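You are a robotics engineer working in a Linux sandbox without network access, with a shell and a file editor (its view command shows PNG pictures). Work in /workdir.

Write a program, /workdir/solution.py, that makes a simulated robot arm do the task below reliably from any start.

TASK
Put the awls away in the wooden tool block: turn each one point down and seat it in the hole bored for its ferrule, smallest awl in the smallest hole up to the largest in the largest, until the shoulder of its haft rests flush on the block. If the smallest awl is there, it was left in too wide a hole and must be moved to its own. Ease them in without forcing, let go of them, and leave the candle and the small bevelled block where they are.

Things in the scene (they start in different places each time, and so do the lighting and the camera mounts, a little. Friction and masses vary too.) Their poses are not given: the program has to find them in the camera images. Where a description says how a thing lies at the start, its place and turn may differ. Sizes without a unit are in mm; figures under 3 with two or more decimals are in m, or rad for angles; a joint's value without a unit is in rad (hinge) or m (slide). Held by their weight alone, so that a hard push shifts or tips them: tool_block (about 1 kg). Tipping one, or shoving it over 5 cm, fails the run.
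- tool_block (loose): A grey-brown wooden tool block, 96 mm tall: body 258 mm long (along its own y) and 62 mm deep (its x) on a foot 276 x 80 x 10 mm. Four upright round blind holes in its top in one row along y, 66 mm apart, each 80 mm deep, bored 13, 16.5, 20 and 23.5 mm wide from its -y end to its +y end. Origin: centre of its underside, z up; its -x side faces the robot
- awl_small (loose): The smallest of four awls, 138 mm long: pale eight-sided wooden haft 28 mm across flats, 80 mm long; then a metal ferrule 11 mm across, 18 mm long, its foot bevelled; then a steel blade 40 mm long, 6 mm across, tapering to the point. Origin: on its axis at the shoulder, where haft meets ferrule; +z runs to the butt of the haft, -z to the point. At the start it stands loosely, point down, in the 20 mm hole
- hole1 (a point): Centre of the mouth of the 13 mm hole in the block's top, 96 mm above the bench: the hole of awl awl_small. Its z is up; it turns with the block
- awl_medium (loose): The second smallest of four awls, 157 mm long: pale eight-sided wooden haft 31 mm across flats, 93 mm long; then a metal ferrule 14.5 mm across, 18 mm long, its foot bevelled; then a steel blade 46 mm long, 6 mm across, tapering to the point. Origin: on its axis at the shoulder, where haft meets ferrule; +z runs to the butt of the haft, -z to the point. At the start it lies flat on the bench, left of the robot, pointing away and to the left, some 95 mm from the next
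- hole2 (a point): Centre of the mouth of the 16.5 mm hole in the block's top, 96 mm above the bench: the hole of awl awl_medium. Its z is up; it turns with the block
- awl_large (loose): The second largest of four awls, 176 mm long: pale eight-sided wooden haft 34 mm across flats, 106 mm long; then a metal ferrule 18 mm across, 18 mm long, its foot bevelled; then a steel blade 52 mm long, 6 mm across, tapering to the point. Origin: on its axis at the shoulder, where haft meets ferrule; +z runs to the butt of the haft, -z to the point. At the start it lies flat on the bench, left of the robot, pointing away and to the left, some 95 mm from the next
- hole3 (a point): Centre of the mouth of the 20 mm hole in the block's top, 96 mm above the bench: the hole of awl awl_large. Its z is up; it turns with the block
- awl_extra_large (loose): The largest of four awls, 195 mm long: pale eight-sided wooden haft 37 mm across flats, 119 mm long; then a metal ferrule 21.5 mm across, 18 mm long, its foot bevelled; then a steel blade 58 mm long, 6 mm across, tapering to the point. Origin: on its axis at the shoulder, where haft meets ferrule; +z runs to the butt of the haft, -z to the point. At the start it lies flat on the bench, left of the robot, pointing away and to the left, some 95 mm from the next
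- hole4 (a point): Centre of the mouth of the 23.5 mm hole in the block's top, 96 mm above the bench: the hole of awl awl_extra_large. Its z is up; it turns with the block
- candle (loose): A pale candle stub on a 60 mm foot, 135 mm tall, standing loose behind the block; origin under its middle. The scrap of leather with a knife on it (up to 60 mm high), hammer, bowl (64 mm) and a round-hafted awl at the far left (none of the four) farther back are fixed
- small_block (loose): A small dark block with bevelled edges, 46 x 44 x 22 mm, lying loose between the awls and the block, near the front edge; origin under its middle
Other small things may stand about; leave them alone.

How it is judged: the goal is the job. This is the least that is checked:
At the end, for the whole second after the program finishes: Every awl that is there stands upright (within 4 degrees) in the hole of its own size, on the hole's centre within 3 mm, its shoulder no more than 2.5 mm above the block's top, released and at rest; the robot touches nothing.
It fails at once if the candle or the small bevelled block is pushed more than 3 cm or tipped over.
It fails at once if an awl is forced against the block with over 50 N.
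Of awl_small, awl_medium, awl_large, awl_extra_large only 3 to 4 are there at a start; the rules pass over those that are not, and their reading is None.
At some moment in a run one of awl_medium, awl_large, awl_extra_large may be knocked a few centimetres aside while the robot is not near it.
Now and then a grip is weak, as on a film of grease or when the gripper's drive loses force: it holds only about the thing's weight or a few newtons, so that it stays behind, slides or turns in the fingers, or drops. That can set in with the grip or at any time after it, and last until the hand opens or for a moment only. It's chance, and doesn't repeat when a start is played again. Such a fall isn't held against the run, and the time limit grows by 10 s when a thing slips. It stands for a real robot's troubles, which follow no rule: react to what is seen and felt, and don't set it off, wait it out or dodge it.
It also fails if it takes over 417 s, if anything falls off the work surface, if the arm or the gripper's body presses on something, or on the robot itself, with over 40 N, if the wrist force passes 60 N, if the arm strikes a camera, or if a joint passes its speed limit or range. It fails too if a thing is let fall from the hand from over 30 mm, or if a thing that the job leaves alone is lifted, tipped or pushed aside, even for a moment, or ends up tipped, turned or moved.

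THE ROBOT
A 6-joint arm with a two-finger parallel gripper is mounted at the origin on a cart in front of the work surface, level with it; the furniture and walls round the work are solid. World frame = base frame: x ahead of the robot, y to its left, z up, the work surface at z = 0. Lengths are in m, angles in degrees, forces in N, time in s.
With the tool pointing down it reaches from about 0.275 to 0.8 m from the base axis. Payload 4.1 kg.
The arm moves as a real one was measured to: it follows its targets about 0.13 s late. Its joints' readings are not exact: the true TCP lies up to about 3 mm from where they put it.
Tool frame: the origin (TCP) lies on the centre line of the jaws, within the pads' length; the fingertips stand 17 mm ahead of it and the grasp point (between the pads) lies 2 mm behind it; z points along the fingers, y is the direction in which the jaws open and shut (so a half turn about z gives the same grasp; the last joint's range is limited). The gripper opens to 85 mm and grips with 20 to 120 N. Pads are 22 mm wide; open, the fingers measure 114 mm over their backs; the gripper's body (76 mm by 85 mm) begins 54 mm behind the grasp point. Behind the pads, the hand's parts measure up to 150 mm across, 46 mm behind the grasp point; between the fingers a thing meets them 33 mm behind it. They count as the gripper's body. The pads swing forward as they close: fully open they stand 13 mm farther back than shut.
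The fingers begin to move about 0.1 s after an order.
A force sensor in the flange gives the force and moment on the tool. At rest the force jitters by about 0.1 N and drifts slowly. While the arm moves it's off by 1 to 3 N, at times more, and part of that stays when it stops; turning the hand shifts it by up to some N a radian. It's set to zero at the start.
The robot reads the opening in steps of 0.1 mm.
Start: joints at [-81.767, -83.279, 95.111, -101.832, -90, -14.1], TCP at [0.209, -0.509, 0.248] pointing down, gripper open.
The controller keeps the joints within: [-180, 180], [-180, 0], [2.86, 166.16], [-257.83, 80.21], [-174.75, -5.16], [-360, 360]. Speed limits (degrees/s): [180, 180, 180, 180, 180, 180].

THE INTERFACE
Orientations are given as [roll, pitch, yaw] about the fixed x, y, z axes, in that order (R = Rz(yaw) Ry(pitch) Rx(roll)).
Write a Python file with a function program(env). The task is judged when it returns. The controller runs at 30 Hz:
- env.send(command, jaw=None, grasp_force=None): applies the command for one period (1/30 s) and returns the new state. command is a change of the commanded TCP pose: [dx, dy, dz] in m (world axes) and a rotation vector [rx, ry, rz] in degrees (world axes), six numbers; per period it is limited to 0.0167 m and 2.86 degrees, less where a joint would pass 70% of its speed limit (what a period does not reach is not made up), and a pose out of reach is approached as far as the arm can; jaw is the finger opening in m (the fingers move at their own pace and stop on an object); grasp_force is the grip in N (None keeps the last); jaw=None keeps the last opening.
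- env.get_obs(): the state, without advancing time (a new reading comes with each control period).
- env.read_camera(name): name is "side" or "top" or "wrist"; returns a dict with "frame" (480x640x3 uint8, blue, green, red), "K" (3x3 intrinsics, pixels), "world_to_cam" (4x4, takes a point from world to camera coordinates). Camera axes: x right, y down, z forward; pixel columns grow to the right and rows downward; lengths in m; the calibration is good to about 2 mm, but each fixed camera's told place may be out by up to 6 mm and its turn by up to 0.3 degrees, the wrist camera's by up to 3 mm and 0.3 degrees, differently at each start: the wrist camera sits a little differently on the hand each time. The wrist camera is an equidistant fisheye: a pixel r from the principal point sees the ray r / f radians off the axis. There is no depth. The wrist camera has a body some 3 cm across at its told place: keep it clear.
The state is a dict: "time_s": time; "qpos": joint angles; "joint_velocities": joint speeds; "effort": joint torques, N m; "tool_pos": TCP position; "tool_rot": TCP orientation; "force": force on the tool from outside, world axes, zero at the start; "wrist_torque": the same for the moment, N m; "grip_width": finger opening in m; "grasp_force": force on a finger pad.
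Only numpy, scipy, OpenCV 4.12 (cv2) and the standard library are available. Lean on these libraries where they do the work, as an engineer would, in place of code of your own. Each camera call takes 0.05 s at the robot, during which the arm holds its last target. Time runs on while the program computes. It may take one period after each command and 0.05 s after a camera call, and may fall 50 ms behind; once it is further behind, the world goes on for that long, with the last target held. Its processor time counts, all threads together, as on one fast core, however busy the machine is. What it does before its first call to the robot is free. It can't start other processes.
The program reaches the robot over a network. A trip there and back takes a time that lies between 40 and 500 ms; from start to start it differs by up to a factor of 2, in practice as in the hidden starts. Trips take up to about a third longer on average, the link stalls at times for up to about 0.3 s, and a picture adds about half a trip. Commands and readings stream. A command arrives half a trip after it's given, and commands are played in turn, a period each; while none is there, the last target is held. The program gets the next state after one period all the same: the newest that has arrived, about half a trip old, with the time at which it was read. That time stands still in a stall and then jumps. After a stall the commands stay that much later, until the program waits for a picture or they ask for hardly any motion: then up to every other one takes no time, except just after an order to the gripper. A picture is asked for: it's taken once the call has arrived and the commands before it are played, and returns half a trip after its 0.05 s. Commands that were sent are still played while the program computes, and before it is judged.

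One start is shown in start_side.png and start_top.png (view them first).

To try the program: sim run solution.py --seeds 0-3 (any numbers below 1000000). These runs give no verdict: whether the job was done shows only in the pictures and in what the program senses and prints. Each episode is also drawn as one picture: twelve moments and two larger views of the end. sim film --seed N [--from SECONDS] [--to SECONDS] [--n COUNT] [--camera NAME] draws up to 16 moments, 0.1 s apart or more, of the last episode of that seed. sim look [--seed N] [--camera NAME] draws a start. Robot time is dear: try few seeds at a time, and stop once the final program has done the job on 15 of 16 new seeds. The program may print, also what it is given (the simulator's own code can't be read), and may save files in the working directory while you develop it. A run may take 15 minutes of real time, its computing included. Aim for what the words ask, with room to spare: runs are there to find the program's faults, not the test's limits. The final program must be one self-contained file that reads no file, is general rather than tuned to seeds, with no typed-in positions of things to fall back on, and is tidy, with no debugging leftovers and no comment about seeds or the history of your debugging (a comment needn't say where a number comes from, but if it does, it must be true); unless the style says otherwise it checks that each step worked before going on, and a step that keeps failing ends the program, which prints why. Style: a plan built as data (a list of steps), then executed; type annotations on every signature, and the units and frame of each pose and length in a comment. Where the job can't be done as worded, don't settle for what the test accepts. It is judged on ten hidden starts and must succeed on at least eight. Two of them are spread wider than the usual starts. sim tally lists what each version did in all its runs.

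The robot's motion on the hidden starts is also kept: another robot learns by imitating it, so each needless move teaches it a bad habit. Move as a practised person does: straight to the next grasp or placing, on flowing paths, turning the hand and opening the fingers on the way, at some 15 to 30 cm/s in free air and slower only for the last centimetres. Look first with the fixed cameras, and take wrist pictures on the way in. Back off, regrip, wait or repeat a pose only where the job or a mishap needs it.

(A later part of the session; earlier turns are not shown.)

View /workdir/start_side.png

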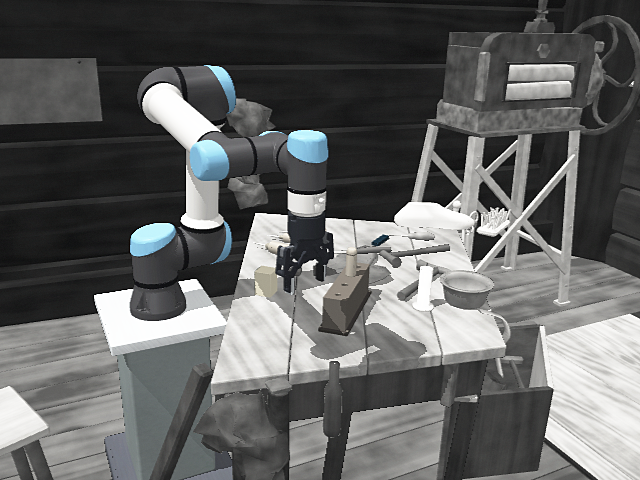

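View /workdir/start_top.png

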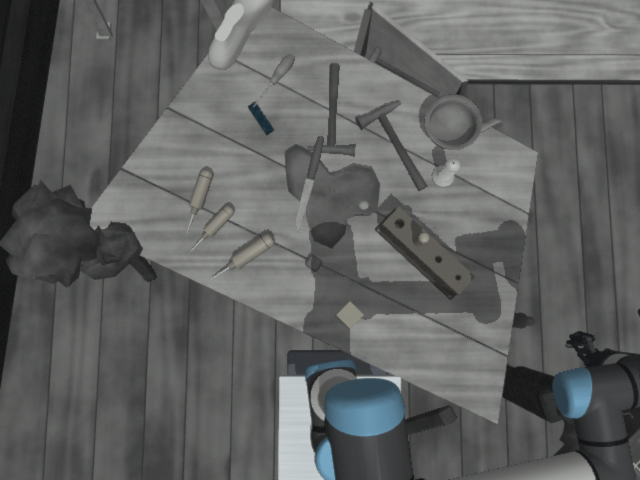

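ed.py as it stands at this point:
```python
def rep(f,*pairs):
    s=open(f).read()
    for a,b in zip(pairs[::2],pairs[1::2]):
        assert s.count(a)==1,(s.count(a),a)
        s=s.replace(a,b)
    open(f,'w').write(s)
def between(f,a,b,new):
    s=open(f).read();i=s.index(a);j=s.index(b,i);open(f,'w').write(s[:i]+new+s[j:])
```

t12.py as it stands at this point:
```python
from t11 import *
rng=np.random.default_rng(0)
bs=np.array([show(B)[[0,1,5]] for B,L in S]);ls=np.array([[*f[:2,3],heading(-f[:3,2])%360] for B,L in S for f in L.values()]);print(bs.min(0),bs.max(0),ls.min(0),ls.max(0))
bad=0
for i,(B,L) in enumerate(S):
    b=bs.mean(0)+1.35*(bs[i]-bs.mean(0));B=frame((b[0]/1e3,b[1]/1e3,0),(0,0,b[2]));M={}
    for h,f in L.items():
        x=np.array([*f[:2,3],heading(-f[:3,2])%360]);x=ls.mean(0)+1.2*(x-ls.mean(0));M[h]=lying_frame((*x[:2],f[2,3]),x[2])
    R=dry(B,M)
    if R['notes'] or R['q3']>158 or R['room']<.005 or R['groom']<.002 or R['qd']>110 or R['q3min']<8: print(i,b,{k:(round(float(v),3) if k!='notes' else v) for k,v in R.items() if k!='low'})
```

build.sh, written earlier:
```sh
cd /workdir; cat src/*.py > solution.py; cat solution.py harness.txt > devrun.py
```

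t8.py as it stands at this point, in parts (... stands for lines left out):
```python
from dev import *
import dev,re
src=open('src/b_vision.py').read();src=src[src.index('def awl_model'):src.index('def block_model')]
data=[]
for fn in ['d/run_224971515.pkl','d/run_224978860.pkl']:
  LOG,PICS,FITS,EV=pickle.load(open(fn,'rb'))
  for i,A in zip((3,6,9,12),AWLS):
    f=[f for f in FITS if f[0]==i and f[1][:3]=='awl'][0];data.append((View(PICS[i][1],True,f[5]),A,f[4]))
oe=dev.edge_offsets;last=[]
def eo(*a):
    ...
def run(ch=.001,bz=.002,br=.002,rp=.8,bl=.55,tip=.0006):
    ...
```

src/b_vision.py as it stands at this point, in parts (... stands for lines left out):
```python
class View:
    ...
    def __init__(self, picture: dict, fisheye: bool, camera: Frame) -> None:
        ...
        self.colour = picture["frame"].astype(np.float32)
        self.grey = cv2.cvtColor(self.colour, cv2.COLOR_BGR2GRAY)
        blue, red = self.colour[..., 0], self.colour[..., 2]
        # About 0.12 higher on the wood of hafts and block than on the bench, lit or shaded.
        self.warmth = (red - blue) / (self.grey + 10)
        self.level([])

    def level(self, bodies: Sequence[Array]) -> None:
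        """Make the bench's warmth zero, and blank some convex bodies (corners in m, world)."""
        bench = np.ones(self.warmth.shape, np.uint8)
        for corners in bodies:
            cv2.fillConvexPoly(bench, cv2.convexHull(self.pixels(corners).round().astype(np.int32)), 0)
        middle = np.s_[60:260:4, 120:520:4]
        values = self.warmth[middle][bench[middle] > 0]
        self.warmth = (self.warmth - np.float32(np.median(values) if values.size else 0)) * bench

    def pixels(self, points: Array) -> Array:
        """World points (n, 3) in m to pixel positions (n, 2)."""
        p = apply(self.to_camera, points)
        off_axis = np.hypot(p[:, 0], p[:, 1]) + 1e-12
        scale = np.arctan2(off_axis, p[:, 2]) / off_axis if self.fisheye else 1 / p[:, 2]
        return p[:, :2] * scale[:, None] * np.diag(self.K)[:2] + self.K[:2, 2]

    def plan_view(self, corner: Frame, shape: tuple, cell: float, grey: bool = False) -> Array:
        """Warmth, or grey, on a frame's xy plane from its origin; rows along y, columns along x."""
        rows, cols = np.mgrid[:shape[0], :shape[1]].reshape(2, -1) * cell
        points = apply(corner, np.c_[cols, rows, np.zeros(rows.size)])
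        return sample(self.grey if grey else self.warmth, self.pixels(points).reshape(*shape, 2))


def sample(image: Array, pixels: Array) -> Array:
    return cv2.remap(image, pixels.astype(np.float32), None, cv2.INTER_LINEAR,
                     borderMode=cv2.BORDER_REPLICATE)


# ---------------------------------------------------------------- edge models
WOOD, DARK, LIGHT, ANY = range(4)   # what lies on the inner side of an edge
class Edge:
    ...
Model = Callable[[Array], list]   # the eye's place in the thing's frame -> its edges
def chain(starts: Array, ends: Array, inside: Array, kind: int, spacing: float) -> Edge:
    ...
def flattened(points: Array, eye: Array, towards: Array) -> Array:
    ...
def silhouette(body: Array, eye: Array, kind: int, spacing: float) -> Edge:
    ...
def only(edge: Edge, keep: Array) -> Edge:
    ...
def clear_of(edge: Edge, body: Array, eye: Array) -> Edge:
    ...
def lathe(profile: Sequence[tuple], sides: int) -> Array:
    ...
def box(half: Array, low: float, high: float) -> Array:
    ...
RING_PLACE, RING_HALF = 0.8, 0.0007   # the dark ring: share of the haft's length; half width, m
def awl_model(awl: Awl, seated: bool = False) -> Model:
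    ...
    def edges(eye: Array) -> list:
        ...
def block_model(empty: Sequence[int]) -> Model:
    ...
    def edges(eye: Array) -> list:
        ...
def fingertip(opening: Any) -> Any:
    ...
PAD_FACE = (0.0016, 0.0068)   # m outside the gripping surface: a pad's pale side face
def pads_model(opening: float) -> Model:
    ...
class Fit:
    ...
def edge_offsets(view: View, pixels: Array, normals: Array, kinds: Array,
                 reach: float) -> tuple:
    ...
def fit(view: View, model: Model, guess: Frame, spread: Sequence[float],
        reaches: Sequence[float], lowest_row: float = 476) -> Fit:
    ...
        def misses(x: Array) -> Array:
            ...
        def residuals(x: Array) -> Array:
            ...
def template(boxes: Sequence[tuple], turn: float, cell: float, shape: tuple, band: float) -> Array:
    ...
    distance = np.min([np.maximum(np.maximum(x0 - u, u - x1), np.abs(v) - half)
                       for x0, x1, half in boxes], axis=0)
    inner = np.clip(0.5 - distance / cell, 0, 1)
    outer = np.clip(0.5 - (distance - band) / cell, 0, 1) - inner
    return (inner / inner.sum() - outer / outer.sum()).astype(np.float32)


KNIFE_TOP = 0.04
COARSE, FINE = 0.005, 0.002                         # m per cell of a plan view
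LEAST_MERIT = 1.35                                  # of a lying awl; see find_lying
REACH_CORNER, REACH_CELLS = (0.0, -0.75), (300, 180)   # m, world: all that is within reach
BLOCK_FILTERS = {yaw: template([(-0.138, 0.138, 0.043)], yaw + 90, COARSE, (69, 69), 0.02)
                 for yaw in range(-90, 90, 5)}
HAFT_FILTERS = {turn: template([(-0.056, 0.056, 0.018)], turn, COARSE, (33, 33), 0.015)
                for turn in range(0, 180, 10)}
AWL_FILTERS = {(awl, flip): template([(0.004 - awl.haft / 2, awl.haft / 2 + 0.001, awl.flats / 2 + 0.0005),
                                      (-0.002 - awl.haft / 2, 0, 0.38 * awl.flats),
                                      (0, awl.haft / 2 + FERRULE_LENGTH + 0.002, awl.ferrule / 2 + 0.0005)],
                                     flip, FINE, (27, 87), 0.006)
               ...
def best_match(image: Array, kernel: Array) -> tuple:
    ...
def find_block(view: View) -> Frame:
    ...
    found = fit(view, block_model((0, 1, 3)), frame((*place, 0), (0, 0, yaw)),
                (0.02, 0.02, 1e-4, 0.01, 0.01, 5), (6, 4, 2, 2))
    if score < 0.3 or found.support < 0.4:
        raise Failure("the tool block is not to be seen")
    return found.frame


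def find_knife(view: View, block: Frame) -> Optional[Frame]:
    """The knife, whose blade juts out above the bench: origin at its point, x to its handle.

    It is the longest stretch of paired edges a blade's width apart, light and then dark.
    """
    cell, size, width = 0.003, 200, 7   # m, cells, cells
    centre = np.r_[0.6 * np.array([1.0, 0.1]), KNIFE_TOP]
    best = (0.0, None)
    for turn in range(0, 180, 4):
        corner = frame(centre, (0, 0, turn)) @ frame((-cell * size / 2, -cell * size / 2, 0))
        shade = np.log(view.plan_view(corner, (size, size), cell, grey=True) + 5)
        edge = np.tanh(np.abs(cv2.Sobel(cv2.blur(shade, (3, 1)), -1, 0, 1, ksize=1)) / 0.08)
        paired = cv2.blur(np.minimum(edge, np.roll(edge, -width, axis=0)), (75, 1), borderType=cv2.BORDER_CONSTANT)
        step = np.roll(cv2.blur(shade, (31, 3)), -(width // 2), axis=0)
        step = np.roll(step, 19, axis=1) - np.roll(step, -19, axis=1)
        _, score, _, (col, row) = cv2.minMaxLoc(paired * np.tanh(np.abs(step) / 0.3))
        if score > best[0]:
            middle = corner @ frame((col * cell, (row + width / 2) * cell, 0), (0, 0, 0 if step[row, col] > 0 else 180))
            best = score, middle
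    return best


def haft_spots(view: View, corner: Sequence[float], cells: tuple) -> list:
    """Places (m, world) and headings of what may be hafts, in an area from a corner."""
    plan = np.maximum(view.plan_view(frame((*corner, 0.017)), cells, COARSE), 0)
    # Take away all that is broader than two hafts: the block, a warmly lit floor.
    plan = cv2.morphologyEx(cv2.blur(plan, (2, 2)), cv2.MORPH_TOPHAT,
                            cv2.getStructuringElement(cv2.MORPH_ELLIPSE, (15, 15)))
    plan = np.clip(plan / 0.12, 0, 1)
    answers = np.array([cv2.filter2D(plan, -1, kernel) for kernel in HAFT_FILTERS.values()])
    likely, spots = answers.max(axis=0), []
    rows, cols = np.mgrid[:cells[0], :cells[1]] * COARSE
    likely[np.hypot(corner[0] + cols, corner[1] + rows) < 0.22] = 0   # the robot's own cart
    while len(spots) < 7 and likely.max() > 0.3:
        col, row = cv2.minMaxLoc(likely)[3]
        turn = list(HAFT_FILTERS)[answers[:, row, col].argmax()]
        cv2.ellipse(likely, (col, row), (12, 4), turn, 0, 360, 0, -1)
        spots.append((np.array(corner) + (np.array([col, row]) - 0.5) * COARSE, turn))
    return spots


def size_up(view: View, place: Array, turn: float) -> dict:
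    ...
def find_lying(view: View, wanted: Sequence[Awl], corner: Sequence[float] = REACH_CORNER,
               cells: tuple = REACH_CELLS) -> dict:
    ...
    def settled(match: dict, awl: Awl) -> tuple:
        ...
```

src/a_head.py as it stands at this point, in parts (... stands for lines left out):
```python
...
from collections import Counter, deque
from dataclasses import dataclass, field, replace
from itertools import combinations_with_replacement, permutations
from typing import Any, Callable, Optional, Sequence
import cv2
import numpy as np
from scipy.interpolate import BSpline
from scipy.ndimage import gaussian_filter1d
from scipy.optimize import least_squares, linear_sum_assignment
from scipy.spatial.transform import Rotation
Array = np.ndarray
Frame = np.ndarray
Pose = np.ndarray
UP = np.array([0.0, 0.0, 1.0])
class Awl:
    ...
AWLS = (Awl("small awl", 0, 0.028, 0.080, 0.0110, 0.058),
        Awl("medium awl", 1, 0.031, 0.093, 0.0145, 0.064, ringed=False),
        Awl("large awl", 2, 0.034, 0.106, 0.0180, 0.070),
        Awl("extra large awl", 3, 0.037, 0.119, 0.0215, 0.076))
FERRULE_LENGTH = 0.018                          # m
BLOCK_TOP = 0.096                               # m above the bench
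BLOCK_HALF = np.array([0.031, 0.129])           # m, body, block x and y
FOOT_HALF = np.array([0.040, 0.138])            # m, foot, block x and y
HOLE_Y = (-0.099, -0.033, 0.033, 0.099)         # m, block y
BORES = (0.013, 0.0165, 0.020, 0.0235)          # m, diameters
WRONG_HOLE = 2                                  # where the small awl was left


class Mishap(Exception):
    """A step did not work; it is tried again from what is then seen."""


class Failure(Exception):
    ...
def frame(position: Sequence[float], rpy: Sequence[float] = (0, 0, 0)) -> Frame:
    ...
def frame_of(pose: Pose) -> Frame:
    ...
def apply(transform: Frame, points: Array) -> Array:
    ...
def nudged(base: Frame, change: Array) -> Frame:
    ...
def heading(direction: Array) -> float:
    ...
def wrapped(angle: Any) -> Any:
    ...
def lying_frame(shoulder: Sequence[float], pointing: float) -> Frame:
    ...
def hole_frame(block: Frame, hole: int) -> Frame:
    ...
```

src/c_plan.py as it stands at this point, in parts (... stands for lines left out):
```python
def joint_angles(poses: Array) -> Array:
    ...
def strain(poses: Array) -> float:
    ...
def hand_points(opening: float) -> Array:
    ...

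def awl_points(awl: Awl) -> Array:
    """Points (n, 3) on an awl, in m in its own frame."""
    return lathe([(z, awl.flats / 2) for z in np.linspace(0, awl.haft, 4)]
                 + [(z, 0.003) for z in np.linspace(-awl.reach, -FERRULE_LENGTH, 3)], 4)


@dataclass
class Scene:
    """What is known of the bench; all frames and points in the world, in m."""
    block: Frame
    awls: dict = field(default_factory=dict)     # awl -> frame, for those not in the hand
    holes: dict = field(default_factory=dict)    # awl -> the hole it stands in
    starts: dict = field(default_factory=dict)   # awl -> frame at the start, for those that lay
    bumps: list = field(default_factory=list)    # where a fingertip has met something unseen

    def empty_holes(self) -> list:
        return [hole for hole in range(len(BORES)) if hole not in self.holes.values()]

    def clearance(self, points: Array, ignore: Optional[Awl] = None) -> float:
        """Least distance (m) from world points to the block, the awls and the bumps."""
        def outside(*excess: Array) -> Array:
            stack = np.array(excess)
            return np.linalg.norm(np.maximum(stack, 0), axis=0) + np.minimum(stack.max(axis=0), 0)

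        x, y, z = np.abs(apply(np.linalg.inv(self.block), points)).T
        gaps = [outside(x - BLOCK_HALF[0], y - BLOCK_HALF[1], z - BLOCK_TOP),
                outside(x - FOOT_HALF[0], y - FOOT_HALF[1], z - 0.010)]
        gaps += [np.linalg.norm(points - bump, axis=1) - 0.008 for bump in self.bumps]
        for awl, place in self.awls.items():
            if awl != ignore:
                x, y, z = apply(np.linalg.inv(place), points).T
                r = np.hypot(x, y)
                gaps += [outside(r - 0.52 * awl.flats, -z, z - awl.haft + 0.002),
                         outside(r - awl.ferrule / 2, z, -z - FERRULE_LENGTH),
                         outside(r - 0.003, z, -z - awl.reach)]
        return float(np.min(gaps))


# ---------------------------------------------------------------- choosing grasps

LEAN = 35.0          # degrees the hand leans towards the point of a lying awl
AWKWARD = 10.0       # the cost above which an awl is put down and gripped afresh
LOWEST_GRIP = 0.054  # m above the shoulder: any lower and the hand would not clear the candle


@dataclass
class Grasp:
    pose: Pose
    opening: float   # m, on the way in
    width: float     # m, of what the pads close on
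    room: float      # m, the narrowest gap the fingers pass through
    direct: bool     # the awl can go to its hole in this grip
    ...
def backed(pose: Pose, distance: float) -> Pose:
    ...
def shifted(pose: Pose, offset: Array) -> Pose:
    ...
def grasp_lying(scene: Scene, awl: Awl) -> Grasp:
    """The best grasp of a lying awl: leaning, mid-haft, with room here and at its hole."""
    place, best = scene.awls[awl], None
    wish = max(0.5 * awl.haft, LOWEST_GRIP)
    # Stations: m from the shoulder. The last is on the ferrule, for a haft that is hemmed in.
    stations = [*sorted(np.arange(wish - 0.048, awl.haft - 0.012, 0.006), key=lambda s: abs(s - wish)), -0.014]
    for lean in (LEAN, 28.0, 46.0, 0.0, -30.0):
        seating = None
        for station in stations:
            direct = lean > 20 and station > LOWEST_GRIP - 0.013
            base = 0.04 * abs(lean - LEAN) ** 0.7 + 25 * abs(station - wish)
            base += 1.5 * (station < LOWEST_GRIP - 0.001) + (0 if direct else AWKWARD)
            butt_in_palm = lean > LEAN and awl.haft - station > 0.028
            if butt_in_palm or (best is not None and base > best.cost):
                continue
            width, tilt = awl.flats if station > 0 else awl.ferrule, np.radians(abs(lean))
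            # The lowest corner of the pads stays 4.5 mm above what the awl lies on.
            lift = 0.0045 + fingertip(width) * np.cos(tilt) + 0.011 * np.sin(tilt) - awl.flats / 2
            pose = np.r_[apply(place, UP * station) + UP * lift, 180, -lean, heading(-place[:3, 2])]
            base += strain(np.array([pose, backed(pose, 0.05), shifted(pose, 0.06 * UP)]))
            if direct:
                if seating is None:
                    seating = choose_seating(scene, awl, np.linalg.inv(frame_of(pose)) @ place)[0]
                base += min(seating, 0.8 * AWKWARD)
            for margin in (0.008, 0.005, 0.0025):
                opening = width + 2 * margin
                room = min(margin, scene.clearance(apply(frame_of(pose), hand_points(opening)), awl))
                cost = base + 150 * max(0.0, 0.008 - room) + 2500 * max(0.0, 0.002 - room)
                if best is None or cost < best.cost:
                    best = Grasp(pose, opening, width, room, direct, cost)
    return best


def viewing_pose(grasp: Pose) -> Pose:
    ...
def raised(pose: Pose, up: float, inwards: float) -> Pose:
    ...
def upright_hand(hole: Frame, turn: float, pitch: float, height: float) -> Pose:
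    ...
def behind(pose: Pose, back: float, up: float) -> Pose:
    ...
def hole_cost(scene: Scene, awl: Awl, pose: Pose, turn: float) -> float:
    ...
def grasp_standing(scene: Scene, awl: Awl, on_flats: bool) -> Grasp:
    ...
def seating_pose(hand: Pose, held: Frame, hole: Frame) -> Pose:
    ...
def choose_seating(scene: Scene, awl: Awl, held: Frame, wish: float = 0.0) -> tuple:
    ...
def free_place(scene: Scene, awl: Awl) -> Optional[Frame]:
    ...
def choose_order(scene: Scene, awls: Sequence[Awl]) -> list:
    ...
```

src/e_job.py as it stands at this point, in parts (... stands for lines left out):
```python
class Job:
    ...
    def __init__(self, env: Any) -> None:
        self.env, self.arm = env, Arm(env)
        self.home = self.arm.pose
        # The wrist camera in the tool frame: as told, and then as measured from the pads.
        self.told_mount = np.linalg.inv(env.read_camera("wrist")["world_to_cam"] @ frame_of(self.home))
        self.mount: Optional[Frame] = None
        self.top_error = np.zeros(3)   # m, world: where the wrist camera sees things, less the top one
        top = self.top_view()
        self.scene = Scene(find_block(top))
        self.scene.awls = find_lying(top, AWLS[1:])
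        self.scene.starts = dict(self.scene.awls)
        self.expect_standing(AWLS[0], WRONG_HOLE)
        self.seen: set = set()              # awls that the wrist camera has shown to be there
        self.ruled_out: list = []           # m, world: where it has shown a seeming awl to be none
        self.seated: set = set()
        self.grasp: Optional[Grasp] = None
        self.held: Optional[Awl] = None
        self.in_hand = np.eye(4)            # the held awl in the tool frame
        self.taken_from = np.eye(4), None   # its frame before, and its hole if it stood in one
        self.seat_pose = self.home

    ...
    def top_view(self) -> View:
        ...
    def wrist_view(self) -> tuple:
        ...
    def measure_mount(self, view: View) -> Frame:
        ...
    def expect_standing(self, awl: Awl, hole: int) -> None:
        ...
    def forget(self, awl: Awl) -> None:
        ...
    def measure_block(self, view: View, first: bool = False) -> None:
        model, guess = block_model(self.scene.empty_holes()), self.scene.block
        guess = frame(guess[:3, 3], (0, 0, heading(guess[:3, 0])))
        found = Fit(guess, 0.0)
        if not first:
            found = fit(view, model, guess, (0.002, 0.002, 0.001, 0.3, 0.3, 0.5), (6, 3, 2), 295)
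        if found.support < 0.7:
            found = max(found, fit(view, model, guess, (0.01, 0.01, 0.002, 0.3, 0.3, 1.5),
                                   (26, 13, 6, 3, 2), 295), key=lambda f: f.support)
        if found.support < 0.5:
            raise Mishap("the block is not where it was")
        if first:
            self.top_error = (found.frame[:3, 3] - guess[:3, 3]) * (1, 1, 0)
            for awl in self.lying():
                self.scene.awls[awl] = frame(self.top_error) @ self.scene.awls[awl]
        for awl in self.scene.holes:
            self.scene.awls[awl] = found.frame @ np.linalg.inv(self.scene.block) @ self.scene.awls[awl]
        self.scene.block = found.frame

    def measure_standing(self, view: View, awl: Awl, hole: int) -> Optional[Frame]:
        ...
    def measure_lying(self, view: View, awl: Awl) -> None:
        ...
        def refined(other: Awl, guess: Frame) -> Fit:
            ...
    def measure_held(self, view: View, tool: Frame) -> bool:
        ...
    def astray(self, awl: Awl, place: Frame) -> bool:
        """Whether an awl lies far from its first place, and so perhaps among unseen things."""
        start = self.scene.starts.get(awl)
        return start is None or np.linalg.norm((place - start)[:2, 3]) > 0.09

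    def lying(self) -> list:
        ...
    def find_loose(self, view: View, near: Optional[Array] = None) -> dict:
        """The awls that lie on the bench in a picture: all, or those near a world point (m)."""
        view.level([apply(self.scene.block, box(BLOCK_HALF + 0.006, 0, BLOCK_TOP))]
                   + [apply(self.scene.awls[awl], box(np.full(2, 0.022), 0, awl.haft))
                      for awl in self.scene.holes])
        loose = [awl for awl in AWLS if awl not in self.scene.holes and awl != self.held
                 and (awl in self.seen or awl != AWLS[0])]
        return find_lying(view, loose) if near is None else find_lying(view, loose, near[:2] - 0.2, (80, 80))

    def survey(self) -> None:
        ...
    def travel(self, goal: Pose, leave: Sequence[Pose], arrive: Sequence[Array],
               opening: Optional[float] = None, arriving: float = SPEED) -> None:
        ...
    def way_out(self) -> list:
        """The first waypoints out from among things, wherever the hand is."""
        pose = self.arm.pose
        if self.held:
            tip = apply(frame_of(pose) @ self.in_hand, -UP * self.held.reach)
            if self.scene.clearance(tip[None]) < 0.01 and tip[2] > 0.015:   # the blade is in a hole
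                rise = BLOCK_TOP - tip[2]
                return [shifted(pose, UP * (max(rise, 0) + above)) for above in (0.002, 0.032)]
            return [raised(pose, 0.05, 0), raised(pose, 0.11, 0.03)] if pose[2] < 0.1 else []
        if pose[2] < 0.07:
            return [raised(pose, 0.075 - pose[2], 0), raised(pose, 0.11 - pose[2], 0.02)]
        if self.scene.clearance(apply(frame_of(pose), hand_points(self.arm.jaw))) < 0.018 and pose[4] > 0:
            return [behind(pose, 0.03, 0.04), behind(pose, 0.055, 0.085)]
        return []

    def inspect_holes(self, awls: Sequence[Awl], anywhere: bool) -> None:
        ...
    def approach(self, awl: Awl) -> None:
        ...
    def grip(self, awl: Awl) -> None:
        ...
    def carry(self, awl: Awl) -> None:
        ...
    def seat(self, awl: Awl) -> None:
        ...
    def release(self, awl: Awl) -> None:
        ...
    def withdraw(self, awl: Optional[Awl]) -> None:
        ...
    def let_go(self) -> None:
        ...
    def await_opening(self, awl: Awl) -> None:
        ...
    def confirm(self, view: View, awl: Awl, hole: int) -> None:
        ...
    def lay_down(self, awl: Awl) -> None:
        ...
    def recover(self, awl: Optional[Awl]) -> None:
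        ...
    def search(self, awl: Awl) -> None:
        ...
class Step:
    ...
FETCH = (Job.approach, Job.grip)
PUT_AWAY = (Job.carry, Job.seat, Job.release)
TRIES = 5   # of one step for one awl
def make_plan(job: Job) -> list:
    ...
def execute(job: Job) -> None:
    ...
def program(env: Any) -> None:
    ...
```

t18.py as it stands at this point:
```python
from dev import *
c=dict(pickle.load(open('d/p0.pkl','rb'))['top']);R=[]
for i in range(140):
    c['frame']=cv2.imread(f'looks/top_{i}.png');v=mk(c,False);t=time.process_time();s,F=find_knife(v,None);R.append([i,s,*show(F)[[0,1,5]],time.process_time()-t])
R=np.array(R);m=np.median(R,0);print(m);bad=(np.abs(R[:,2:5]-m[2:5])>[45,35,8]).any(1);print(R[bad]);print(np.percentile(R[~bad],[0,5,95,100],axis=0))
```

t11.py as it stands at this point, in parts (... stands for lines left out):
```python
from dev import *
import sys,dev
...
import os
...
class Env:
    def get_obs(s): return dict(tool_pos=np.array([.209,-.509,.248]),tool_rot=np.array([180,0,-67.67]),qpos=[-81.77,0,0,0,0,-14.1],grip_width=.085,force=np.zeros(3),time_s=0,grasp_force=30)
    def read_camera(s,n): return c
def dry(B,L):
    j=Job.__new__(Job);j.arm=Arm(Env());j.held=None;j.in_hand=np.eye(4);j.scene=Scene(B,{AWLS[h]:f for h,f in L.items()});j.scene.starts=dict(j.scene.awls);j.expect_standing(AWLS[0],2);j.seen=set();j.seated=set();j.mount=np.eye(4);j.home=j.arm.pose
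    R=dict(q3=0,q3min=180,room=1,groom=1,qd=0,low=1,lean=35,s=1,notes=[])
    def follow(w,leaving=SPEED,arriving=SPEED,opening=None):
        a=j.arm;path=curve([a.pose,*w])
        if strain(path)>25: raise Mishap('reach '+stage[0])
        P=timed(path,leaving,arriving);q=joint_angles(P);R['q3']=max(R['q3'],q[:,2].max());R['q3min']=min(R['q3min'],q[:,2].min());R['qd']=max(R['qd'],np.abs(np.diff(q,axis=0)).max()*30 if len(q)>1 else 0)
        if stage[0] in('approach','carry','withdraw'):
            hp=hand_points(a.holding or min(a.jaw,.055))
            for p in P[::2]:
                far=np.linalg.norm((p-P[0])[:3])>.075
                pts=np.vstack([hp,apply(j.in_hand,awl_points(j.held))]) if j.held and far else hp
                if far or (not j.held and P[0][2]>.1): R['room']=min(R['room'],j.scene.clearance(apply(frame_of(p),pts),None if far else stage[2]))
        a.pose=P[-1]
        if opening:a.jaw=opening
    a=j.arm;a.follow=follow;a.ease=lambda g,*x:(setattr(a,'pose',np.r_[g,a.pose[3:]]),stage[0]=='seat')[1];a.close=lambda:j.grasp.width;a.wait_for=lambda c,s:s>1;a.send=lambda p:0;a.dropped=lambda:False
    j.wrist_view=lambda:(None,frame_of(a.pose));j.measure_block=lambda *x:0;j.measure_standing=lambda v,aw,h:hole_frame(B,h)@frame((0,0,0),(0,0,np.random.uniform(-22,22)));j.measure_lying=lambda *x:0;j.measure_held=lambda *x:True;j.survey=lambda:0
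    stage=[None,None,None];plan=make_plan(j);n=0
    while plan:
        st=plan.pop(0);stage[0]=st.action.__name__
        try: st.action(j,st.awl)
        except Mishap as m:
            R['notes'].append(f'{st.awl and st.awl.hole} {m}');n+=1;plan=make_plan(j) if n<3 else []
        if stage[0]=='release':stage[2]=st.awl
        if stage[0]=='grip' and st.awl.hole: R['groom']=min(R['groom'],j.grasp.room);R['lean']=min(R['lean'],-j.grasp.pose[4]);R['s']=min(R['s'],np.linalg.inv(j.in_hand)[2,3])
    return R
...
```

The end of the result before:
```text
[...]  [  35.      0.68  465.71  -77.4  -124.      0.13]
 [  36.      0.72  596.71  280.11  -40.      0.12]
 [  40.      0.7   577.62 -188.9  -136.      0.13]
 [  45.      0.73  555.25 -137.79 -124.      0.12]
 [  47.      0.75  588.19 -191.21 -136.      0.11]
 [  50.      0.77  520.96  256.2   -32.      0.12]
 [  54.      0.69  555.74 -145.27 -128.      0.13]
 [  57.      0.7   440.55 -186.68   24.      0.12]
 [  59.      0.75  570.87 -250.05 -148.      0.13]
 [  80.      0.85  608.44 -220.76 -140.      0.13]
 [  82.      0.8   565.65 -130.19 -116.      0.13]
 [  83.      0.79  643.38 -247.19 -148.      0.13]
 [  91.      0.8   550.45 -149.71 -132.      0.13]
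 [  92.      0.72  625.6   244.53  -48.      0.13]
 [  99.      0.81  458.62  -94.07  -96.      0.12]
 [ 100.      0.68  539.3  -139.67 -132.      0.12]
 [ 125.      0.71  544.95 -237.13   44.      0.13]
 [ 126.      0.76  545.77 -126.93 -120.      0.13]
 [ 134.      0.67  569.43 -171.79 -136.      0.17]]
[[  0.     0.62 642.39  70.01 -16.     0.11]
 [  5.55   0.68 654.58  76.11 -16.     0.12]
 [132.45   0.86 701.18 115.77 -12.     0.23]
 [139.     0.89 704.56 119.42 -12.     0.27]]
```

```bash
cd /workdir; python3 - <<'E'
from ed import *
V='src/b_vision.py';P='src/c_plan.py';J='src/e_job.py'
between(V,"    def level(","    def pixels(",'''    def uncovered(self, bodies: Sequence[Array]) -> Array:
        """A mask of the picture: 0 on some convex bodies (corners in m, world), else 1."""
        mask = np.ones(self.grey.shape, np.float32)
        for corners in bodies:
            cv2.fillConvexPoly(mask, cv2.convexHull(self.pixels(corners).round().astype(np.int32)), 0)
        return mask

    def level(self, bodies: Sequence[Array]) -> None:
        """Make the bench's warmth zero, and blank some convex bodies (corners in m, world)."""
        bench, middle = self.uncovered(bodies), np.s_[60:260:4, 120:520:4]
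        values = self.warmth[middle][bench[middle] > 0]
        self.warmth = (self.warmth - np.float32(np.median(values) if values.size else 0)) * bench

''')
between(V,"    def plan_view(","def sample(",'''    def plan_grid(self, corner: Frame, shape: tuple, cell: float) -> Array:
        """Pixels of a grid on a frame's xy plane, from its origin; rows along y, columns along x."""
        rows, cols = np.mgrid[:shape[0], :shape[1]].reshape(2, -1) * cell
        return self.pixels(apply(corner, np.c_[cols, rows, np.zeros(rows.size)])).reshape(*shape, 2)

    def plan_view(self, corner: Frame, shape: tuple, cell: float) -> Array:
        return sample(self.warmth, self.plan_grid(corner, shape, cell))


''')
rep(V,"KNIFE_TOP = 0.04\n","")
rep('src/a_head.py',"WRONG_HOLE = 2 ","KNIFE = (-0.15, 0.12, 0.012, 0.043)             # m: point and butt (its x), half width, top\nWRONG_HOLE = 2 ")
between(V,"def find_knife(","def haft_spots(",'''def find_knife(view: View, known: Sequence[Array]) -> Optional[Frame]:
    """The knife, whose blade juts out above the bench: origin under its bolster, x to its butt.

    It shows as a long pair of edges a blade's width apart, light between and then dark.
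    known: bodies (corners in m, world) that are something else; it is sought around them.
    """
    cell, size, width = 0.003, 220, 7   # m, cells, cells
    centre = np.mean([body.mean(axis=0) for body in known], axis=0)
    brightness, mask = np.log(view.grey + 5), view.uncovered(known)
    best, knife = 0.5, None
    for turn in range(0, 180, 4):
        corner = frame((*centre[:2], KNIFE[3]), (0, 0, turn)) @ frame((-cell * size / 2, -cell * size / 2, 0))
        grid = view.plan_grid(corner, (size, size), cell)
        shade = sample(brightness, grid)
        edge = np.tanh(np.abs(cv2.Sobel(cv2.blur(shade, (3, 1)), -1, 0, 1, ksize=1)) / 0.08) * sample(mask, grid)
        paired = cv2.blur(np.minimum(edge, np.roll(edge, -width, axis=0)), (75, 1), borderType=cv2.BORDER_CONSTANT)
        between = np.roll(cv2.blur(shade, (15, 3)), -(width // 2), axis=0)
        darkening = np.roll(between, 8, axis=1) - np.roll(between, -8, axis=1)
        _, score, _, (col, row) = cv2.minMaxLoc(paired * np.tanh(np.abs(darkening) / 0.3))
        if score > best:
            best, knife = score, corner @ frame((col * cell, (row + width / 2) * cell, -KNIFE[3]),
                                                (0, 0, 0 if darkening[row, col] > 0 else 180))
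    return knife


''')
rep(P,"    bumps: list =","    knife: Optional[Frame] = None\n    bumps: list =",
"    def clearance(",'''    def bodies(self, awls: Sequence[Awl]) -> list:
        """Corners of boxes a little larger than the block and than some of the awls."""
        return [apply(self.block, box(FOOT_HALF, 0, BLOCK_TOP))] + [
            apply(self.awls[awl], box(np.full(2, 0.024), 0, awl.haft)) for awl in awls]

    def clearance(''',"to the block, the awls and the bumps","to the things known, but for one awl",
"        gaps += [np.linalg.norm(points - bump, axis=1) - 0.008 for bump in self.bumps]\n","""        gaps += [np.linalg.norm(points - bump, axis=1) - 0.012 for bump in self.bumps]
        if self.knife is not None:
            x, y, z = apply(np.linalg.inv(self.knife), points).T
            gaps.append(outside(KNIFE[0] - x, x - KNIFE[1], np.abs(y) - KNIFE[2], z - KNIFE[3] - 0.01 * (x > 0)))
""",
"                room = min(margin, scene.clearance(apply(frame_of(pose), hand_points(opening)), awl))\n","""                hand = hand_points(opening)
                swept = np.vstack([hand, hand[hand[:, 2] > -0.02] - 0.025 * UP, hand[hand[:, 2] > -0.02] - 0.045 * UP])
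                room = min(margin, scene.clearance(apply(frame_of(pose), swept), awl))
""")
between(J,"        view.level([apply(self.scene.block","        loose = [","        view.level(self.scene.bodies(list(self.scene.holes)))\n")
rep(J,"        self.expect_standing(AWLS[0], WRONG_HOLE)\n","        self.expect_standing(AWLS[0], WRONG_HOLE)\n        self.scene.knife = find_knife(top, self.scene.bodies(list(self.scene.awls)))\n",
"""                self.scene.awls[awl] = frame(self.top_error) @ self.scene.awls[awl]
""","""                self.scene.awls[awl] = self.scene.starts[awl] = frame(self.top_error) @ self.scene.awls[awl]
            if self.scene.knife is not None:
                self.scene.knife = frame(self.top_error) @ self.scene.knife
""")
E
sh build.sh; cat > t18.py <<'E'
from t11 import *
R=[];out=[];K=[]
for i,(B,L) in enumerate(S):
    c['frame']=cv2.imread(f'looks/top_{i}.png');v=mk(c,False);sc=Scene(B,{AWLS[h]:f for h,f in L.items()});sc.awls[AWLS[0]]=hole_frame(B,2);t=time.process_time();F=find_knife(v,sc.bodies(list(sc.awls)));K.append(F)
    R.append([i,*(show(F)[[0,1,5]] if F is not None else (0,0,0)),time.process_time()-t])
    if i<40 and F is not None:
        im=cv2.resize(c['frame'][110:260,270:350],None,fx=2.4,fy=2.4);cv2.polylines(im,[((v.pixels(apply(F,np.array([[KNIFE[0],-.012,.04],[KNIFE[1],-.012,.04],[KNIFE[1],.012,.04],[KNIFE[0],.012,.04]])))-(270,110)+.5)*2.4).astype(np.int32)],True,(0,0,255));out.append(im)
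R=np.array(R);m=np.median(R,0);print(m);bad=(np.abs(R[:,1:4]-m[1:4])>[45,35,8]).any(1);print(R[bad]);pickle.dump(K,open('d/knives.pkl','wb'))
cv2.imwrite('m.png',np.vstack([np.hstack(out[k:k+10]) for k in range(0,30,10)]))
E
python3 t18.py; sed -i "s/^def dry(B,L):/KN=pickle.load(open('d\/knives.pkl','rb'))\ndef dry(B,L,K=None):/; s/j.expect_standing(AWLS\[0\],2);/j.expect_standing(AWLS[0],2);j.scene.knife=K;/; s/R=dry(B,L)$/R=dry(B,L,KN[i])/" t11.py; python3 t11.py | grep -v far
```

View /workdir/m.png

```text
[ 69.5  674.93  90.18 -12.     0.19]
[[   5.    789.12  -98.86 -128.      0.18]
 [   6.    200.36   12.23 -108.      0.23]
 [   7.    819.4   -79.26 -128.      0.26]
 [   9.    194.78  -20.12 -104.      0.23]
 [  12.    782.13 -106.94 -132.      0.18]
 [  15.    792.57 -118.37 -128.      0.2 ]
 [  16.    796.89 -111.58 -128.      0.19]
 [  23.    781.96 -109.78 -132.      0.21]
 [  31.    789.33  -96.62 -128.      0.32]
 [  32.    788.09  -92.66 -128.      0.28]
 [  33.    750.06 -162.01   60.      0.2 ]
 [  36.    778.22 -119.28 -128.      0.19]
 [  38.    160.96  -11.66  -92.      0.18]
 [  41.    166.82   -8.84 -108.      0.19]
 [  51.    184.52  -22.67   72.      0.17]
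 [  54.    187.35   -8.63 -108.      0.17]
 [  55.    177.05    1.14  -92.      0.17]
 [  60.    176.64  -11.1   -84.      0.18]
 [  67.    180.86  -98.93   84.      0.28]
 [  73.    171.91  -43.76   64.      0.29]
 [  84.    158.49  -69.64   84.      0.21]
 [  89.    786.7   -96.1  -128.      0.16]
 [ 110.    761.83 -122.65 -128.      0.17]
 [ 123.    201.76   -6.28 -108.      0.18]
 [ 133.    172.64  -20.58  -88.      0.17]
 [ 134.    771.5  -129.6  -128.      0.18]
 [ 135.    794.38 -122.73 -132.      0.18]]
2 {'q3': 138.419, 'q3min': 16.304, 'room': 0.008, 'groom': 0.008, 'qd': 100.061, 'lean': 28.0, 's': 0.054, 'notes': []}
20 {'q3': 151.053, 'q3min': 81.037, 'room': 0.008, 'groom': 0.002, 'qd': 99.877, 'lean': 28.0, 's': 0.054, 'notes': []}
21 {'q3': 143.779, 'q3min': 66.259, 'room': 0.008, 'groom': 0.008, 'qd': 99.308, 'lean': 28.0, 's': 0.054, 'notes': []}
24 {'q3': 152.507, 'q3min': 63.156, 'room': 0.008, 'groom': 0.008, 'qd': 99.589, 'lean': 28.0, 's': 0.054, 'notes': []}
28 {'q3': 141.664, 'q3min': 25.631, 'room': 0.008, 'groom': 0.008, 'qd': 99.408, 'lean': 28.0, 's': 0.054, 'notes': []}
35 {'q3': 150.936, 'q3min': 56.836, 'room': 0.008, 'groom': 0.008, 'qd': 100.01, 'lean': 28.0, 's': 0.054, 'notes': []}
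53 {'q3': 137.302, 'q3min': 54.115, 'room': 0.008, 'groom': 0.008, 'qd': 99.088, 'lean': 28.0, 's': 0.054, 'notes': []}
56 {'q3': 152.517, 'q3min': 27.391, 'room': 0.01, 'groom': 0.008, 'qd': 99.89, 'lean': 28.0, 's': 0.054, 'notes': []}
62 {'q3': 152.78, 'q3min': 86.99, 'room': 0.011, 'groom': 0.008, 'qd': 99.983, 'lean': 28.0, 's': 0.054, 'notes': []}
63 {'q3': 143.185, 'q3min': 15.729, 'room': 0.015, 'groom': 0.008, 'qd': 99.689, 'lean': 28.0, 's': 0.054, 'notes': []}
65 {'q3': 152.12, 'q3min': 65.94, 'room': 0.011, 'groom': 0.003, 'qd': 99.916, 'lean': 28.0, 's': 0.054, 'notes': []}
66 {'q3': 145.185, 'q3min': 38.137, 'room': 0.008, 'groom': 0.008, 'qd': 99.691, 'lean': 28.0, 's': 0.054, 'notes': []}
68 {'q3': 150.345, 'q3min': 84.315, 'room': 0.011, 'groom': 0.003, 'qd': 99.336, 'lean': 28.0, 's': 0.054, 'notes': []}
72 {'q3': 145.484, 'q3min': 47.922, 'room': 0.008, 'groom': 0.003, 'qd': 99.836, 'lean': 35.0, 's': 0.054, 'notes': []}
79 {'q3': 157.008, 'q3min': 20.369, 'room': 0.015, 'groom': 0.008, 'qd': 99.5, 'lean': 35.0, 's': 0.054, 'notes': []}
82 {'q3': 142.187, 'q3min': 69.425, 'room': 0.008, 'groom': 0.008, 'qd': 99.973, 'lean': 28.0, 's': 0.054, 'notes': []}
90 {'q3': 150.941, 'q3min': 20.124, 'room': 0.008, 'groom': 0.008, 'qd': 99.943, 'lean': 28.0, 's': 0.054, 'notes': []}
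105 {'q3': 132.564, 'q3min': 23.163, 'room': 0.008, 'groom': 0.008, 'qd': 99.964, 'lean': 28.0, 's': 0.054, 'notes': []}
110 {'q3': 146.125, 'q3min': 41.045, 'room': 0.008, 'groom': 0.002, 'qd': 99.423, 'lean': 35.0, 's': 0.054, 'notes': []}
117 {'q3': 140.45, 'q3min': 63.741, 'room': 0.008, 'groom': 0.008, 'qd': 99.675, 'lean': 28.0, 's': 0.054, 'notes': []}
121 {'q3': 151.804, 'q3min': 35.283, 'room': 0.008, 'groom': 0.008, 'qd': 99.753, 'lean': 35.0, 's': 0.054, 'notes': []}
122 {'q3': 151.389, 'q3min': 52.776, 'room': 0.008, 'groom': 0.008, 'qd': 99.823, 'lean': 35.0, 's': 0.054, 'notes': []}
126 {'q3': 144.781, 'q3min': 71.109, 'room': 0.008, 'groom': 0.003, 'qd': 99.549, 'lean': 35.0, 's': 0.054, 'notes': []}
136 {'q3': 150.061, 'q3min': 49.847, 'room': 0.008, 'groom': 0.008, 'qd': 99.819, 'lean': 28.0, 's': 0.054, 'notes': []}
```

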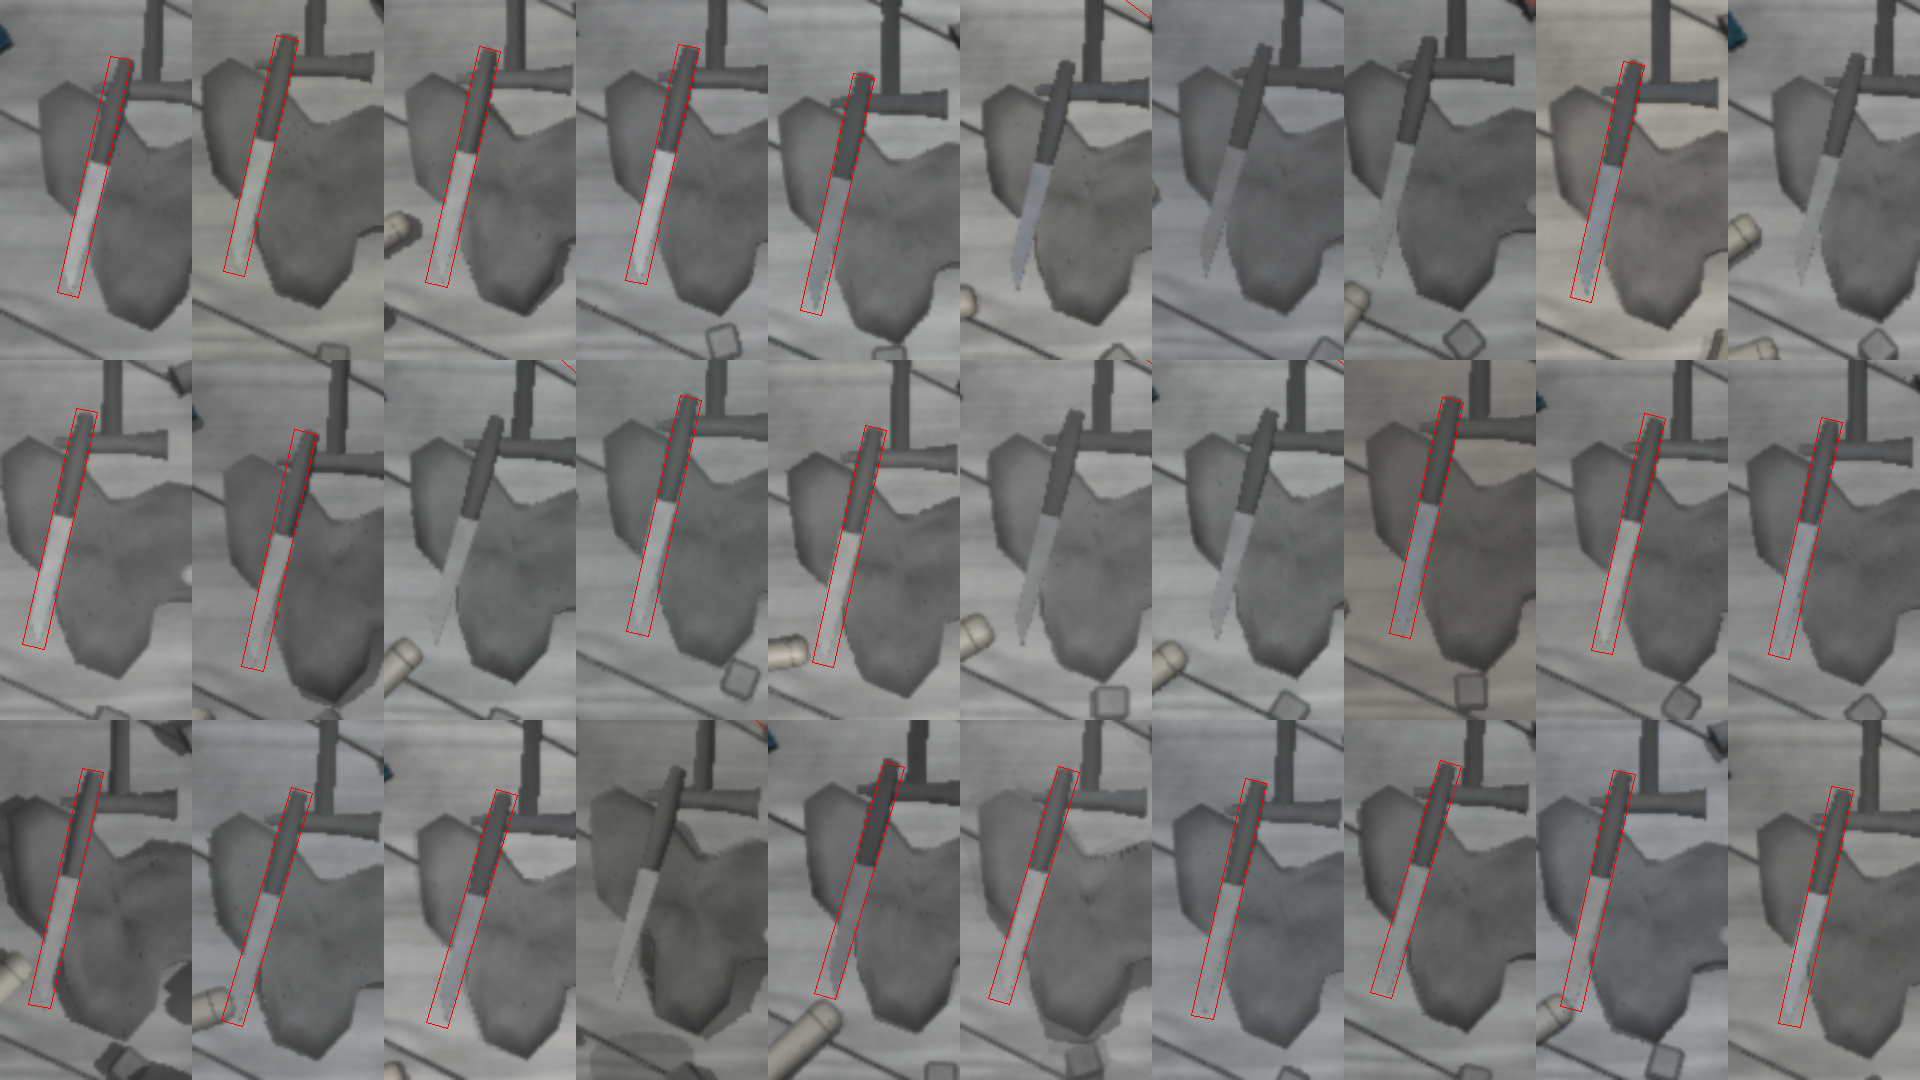

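```bash
cd /workdir; python3 - <<'E'
from ed import *
V='src/b_vision.py';P='src/c_plan.py';J='src/e_job.py'
between(V,"    brightness, mask = np.log","def haft_spots(",'''    cart = box(np.full(2, 0.26), 0, 0.01)
    brightness, mask = np.log(view.grey + 5), view.uncovered([*known, cart])
    best, knife = 0.3, None
    for turn in range(0, 180, 4):
        corner = frame((*centre[:2], KNIFE[3]), (0, 0, turn)) @ frame((-cell * size / 2, -cell * size / 2, 0))
        grid = view.plan_grid(corner, (size, size), cell)
        shade = sample(brightness, grid)
        edge = np.tanh(np.abs(cv2.Sobel(cv2.blur(shade, (3, 1)), -1, 0, 1, ksize=1)) / 0.08) * sample(mask, grid)
        paired = cv2.blur(np.minimum(edge, np.roll(edge, -width, axis=0)), (75, 1), borderType=cv2.BORDER_CONSTANT)
        between = np.roll(cv2.blur(shade, (3, 3)), -(width // 2), axis=0)
        darkest, lightest = cv2.erode(between, np.ones((1, 31))), cv2.dilate(between, np.ones((1, 31)))
        for way in (1, -1):
            darkening = np.roll(darkest, 17 * way, axis=1) - np.roll(lightest, -17 * way, axis=1)
            _, score, _, (col, row) = cv2.minMaxLoc(paired * np.tanh(darkening / 0.15))
            if score > best:
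                best = score
                knife = corner @ frame((col * cell, (row + width / 2) * cell, -KNIFE[3]), (0, 0, 90 - 90 * way))
    return knife


''')
between(P,"    def clearance(","        for awl, place in self.awls.items():\n            if awl != ignore",'''    def knife_gap(self, points: Array) -> float:
        """Least distance (m) from world points to the knife and the space under it."""
        if self.knife is None:
            return np.inf
        x, y, z = apply(np.linalg.inv(self.knife), points).T
        top = KNIFE[3] + 0.01 * (x > 0)
        return float(outside(KNIFE[0] - x, x - KNIFE[1], np.abs(y) - KNIFE[2], z - top).min())

    def clearance(self, points: Array, ignore: Optional[Awl] = None) -> float:
        """Least distance (m) from world points to the things known, but for one awl."""
        x, y, z = np.abs(apply(np.linalg.inv(self.block), points)).T
        gaps = [outside(x - BLOCK_HALF[0], y - BLOCK_HALF[1], z - BLOCK_TOP),
                outside(x - FOOT_HALF[0], y - FOOT_HALF[1], z - 0.010)]
        gaps += [np.linalg.norm(points - bump, axis=1) - 0.012 for bump in self.bumps]
''')
rep(P,"        return float(np.min(gaps))","        return min(float(np.min(gaps)), self.knife_gap(points))",
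"@dataclass\nclass Scene:",'''def outside(*excess: Array) -> Array:
    """Signed distance from a box or cylinder, given how far points are beyond each of its faces."""
    stack = np.array(excess)
    return np.linalg.norm(np.maximum(stack, 0), axis=0) + np.minimum(stack.max(axis=0), 0)


@dataclass
class Scene:''')
between(J,"            tip = apply(frame_of(pose) @ self.in_hand, -UP","        if pose[2] < 0.07:",'''            place = frame_of(pose) @ self.in_hand
            tip = apply(place, -UP * self.held.reach)
            x, y, z = np.abs(apply(np.linalg.inv(self.scene.block), tip))
            if x < BLOCK_HALF[0] and y < BLOCK_HALF[1] and z < BLOCK_TOP + 0.01:   # the blade is in a hole
                return [shifted(pose, UP * (max(BLOCK_TOP - z, 0) + above)) for above in (0.002, 0.032)]
            if pose[2] > 0.1:
                return []
            if pose[2] < 0.04 and self.scene.knife_gap(apply(place, awl_points(self.held))) < 0.003:
                side = np.sign(apply(np.linalg.inv(self.scene.knife), pose[:3])[1])   # slide out from under it
                pose = shifted(pose, 0.035 * side * self.scene.knife[:3, 1] + 0.002 * UP)
                return [pose, raised(pose, 0.03, 0), raised(pose, 0.11, 0.03)]
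            return [raised(pose, 0.05, 0), raised(pose, 0.11, 0.03)]
''')
rep(J,"np.linalg.norm((place - start)[:2, 3]) > 0.09","np.linalg.norm((place - start)[:2, 3]) > 0.07")
E
sh build.sh; python3 t18.py; python3 t11.py | grep -v "far\|'lean': 28.0, 's': 0.054, 'notes': \[\]"; python3 t12.py; sim run devrun.py --seeds 53,24,20,79 | grep -v drawn
```

```text
[ 69.5  674.25  95.49 -12.     0.2 ]
[]
72 {'q3': 149.698, 'q3min': 47.922, 'room': 0.008, 'groom': 0.003, 'qd': 99.51, 'lean': 35.0, 's': 0.054, 'notes': []}
73 {'q3': 142.984, 'q3min': 75.952, 'room': 0.008, 'groom': 0.003, 'qd': 99.546, 'lean': 28.0, 's': 0.042, 'notes': []}
79 {'q3': 157.071, 'q3min': 20.369, 'room': 0.015, 'groom': 0.008, 'qd': 99.467, 'lean': 35.0, 's': 0.054, 'notes': []}
110 {'q3': 146.125, 'q3min': 41.045, 'room': 0.008, 'groom': 0.002, 'qd': 99.423, 'lean': 35.0, 's': 0.054, 'notes': []}
121 {'q3': 151.872, 'q3min': 35.283, 'room': 0.008, 'groom': 0.008, 'qd': 99.753, 'lean': 35.0, 's': 0.054, 'notes': []}
122 {'q3': 151.389, 'q3min': 52.776, 'room': 0.008, 'groom': 0.008, 'qd': 99.823, 'lean': 35.0, 's': 0.054, 'notes': []}
126 {'q3': 144.781, 'q3min': 71.109, 'room': 0.008, 'groom': 0.003, 'qd': 99.549, 'lean': 35.0, 's': 0.054, 'notes': []}
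[ 384.99 -352.98  -74.  ] [ 574.63 -129.73   -6.84] [ 0.35  0.18 94.26] [  0.7    0.45 170.5 ]
79 [351.02 -85.68 -15.46] {'q3': 150.957, 'q3min': 16.067, 'room': 0.001, 'groom': 0.008, 'qd': 99.761, 'lean': 28.0, 's': 0.054, 'notes': ['1 it had to be put down for a better grip']}
106 [ 391.02 -138.54  -25.05] {'q3': 156.777, 'q3min': 52.898, 'room': 0.001, 'groom': 0.008, 'qd': 99.762, 'lean': 35.0, 's': 0.054, 'notes': []}
seed 53: ran (49.3 s, 1.04 s of it while the program computed)
  peaks (forces smoothed over 0.04 s; joint_speed as a share of its limit): {'wrist_N': 14.56, 'joint_speed': 0.58}
  printed:
      seat 0 dz 2.0 rpy [ 179.9   45.5 -188.9] t 10.1 Fxy before contact 4.0
      seat 1 dz 1.1 rpy [ 180.2   58.6 -190.2] t 21.9 Fxy before contact 3.9
      seat 2 dz 0.6 rpy [ 180.1   55.4 -190.2] t 33.9 Fxy before contact 3.4
      seat 3 dz 0.8 rpy [ 180.1   55.5 -190.2] t 45.4 Fxy before contact 3.5
    Seated: small awl, medium awl, large awl, extra large awl
      final [(2, [0.0, -0.3, -0.2]), (1, [0.8, -0.4, 0.1]), (3, [0.4, -0.1, -0.3]), (0, [0.8, -0.3, 0.1])]
    d/run_228618001.pkl mount [-0.8  0.1 -1.5]
seed 24: ran (47.9 s, 1.28 s of it while the program computed)
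  peaks (forces smoothed over 0.04 s; joint_speed as a share of its limit): {'wrist_N': 16.24, 'joint_speed': 0.67}
  printed:
      seat 0 dz 1.6 rpy [ 179.8   45.5 -262.2] t 10.6 Fxy before contact 3.5
      seat 1 dz 0.8 rpy [ 180.    55.6 -240.5] t 22.6 Fxy before contact 3.0
      seat 2 dz 4.5 rpy [ 179.8   56.2 -230.6] t 33.6 Fxy before contact 3.3
      seat 3 dz 0.6 rpy [ 179.8   55.7 -230.6] t 44.0 Fxy before contact 3.2
    Seated: small awl, medium awl, large awl, extra large awl
      final [(3, [0.8, 0.6, -0.5]), (0, [1.4, -0.7, -0.2]), (2, [1.4, 0.6, -0.4]), (1, [0.3, -0.1, -0.2])]
    d/run_228612996.pkl mount [-2.6  1.9 -1.1]
seed 20: ran (50.75 s, 2.14 s of it while the program computed)
  peaks (forces smoothed over 0.04 s; joint_speed as a share of its limit): {'wrist_N': 16.12, 'joint_speed': 0.68}
  printed:
      seat 0 dz 1.8 rpy [ 179.8   45.4 -255.2] t 11.1 Fxy before contact 2.6
      seat 1 dz 0.7 rpy [ 179.9   55.3 -239.1] t 21.6 Fxy before contact 2.8
      seat 3 dz -0.0 rpy [ 179.7   55.3 -228.9] t 33.3 Fxy before contact 2.1
      seat 2 dz 0.1 rpy [ 179.7   55.3 -229. ] t 46.8 Fxy before contact 2.9
    Seated: small awl, medium awl, large awl, extra large awl
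      final [(0, [0.5, -0.8, -0.1]), (2, [-0.1, -0.4, -0.2]), (3, [0.2, -0.2, -0.4]), (1, [0.1, -0.7, 0.4])]
    d/run_228625584.pkl mount [-0.5 -0.5  1.3]
seed 79: ran (62.33 s, 2.42 s of it while the program computed)
  peaks (forces smoothed over 0.04 s; joint_speed as a share of its limit): {'wrist_N': 17.01, 'joint_speed': 0.63}
  printed:
      seat 0 dz 1.6 rpy [ 180.1   45.1 -241.3] t 12.8 Fxy before contact 2.7
    19.3 s, carry (medium awl): the grip went slack
      seat 1 dz 0.7 rpy [ 180.5   55.3 -250.8] t 33.0 Fxy before contact 2.6
      seat 2 dz 1.0 rpy [ 180.3   55.3 -240.7] t 45.7 Fxy before contact 3.0
      seat 3 dz 5.2 rpy [ 180.2   55.2 -230.7] t 57.6 Fxy before contact 2.6
    Seated: small awl, medium awl, large awl, extra large awl
      final [(1, [0.6, 0.1, 0.4]), (0, [1.7, -1.1, -0.4]), (2, [1.0, 0.5, 0.3]), (3, [0.1, 1.0, 0.3])]
    d/run_228624576.pkl mount [ 1.9  0.1 -1.5]
4 run
```

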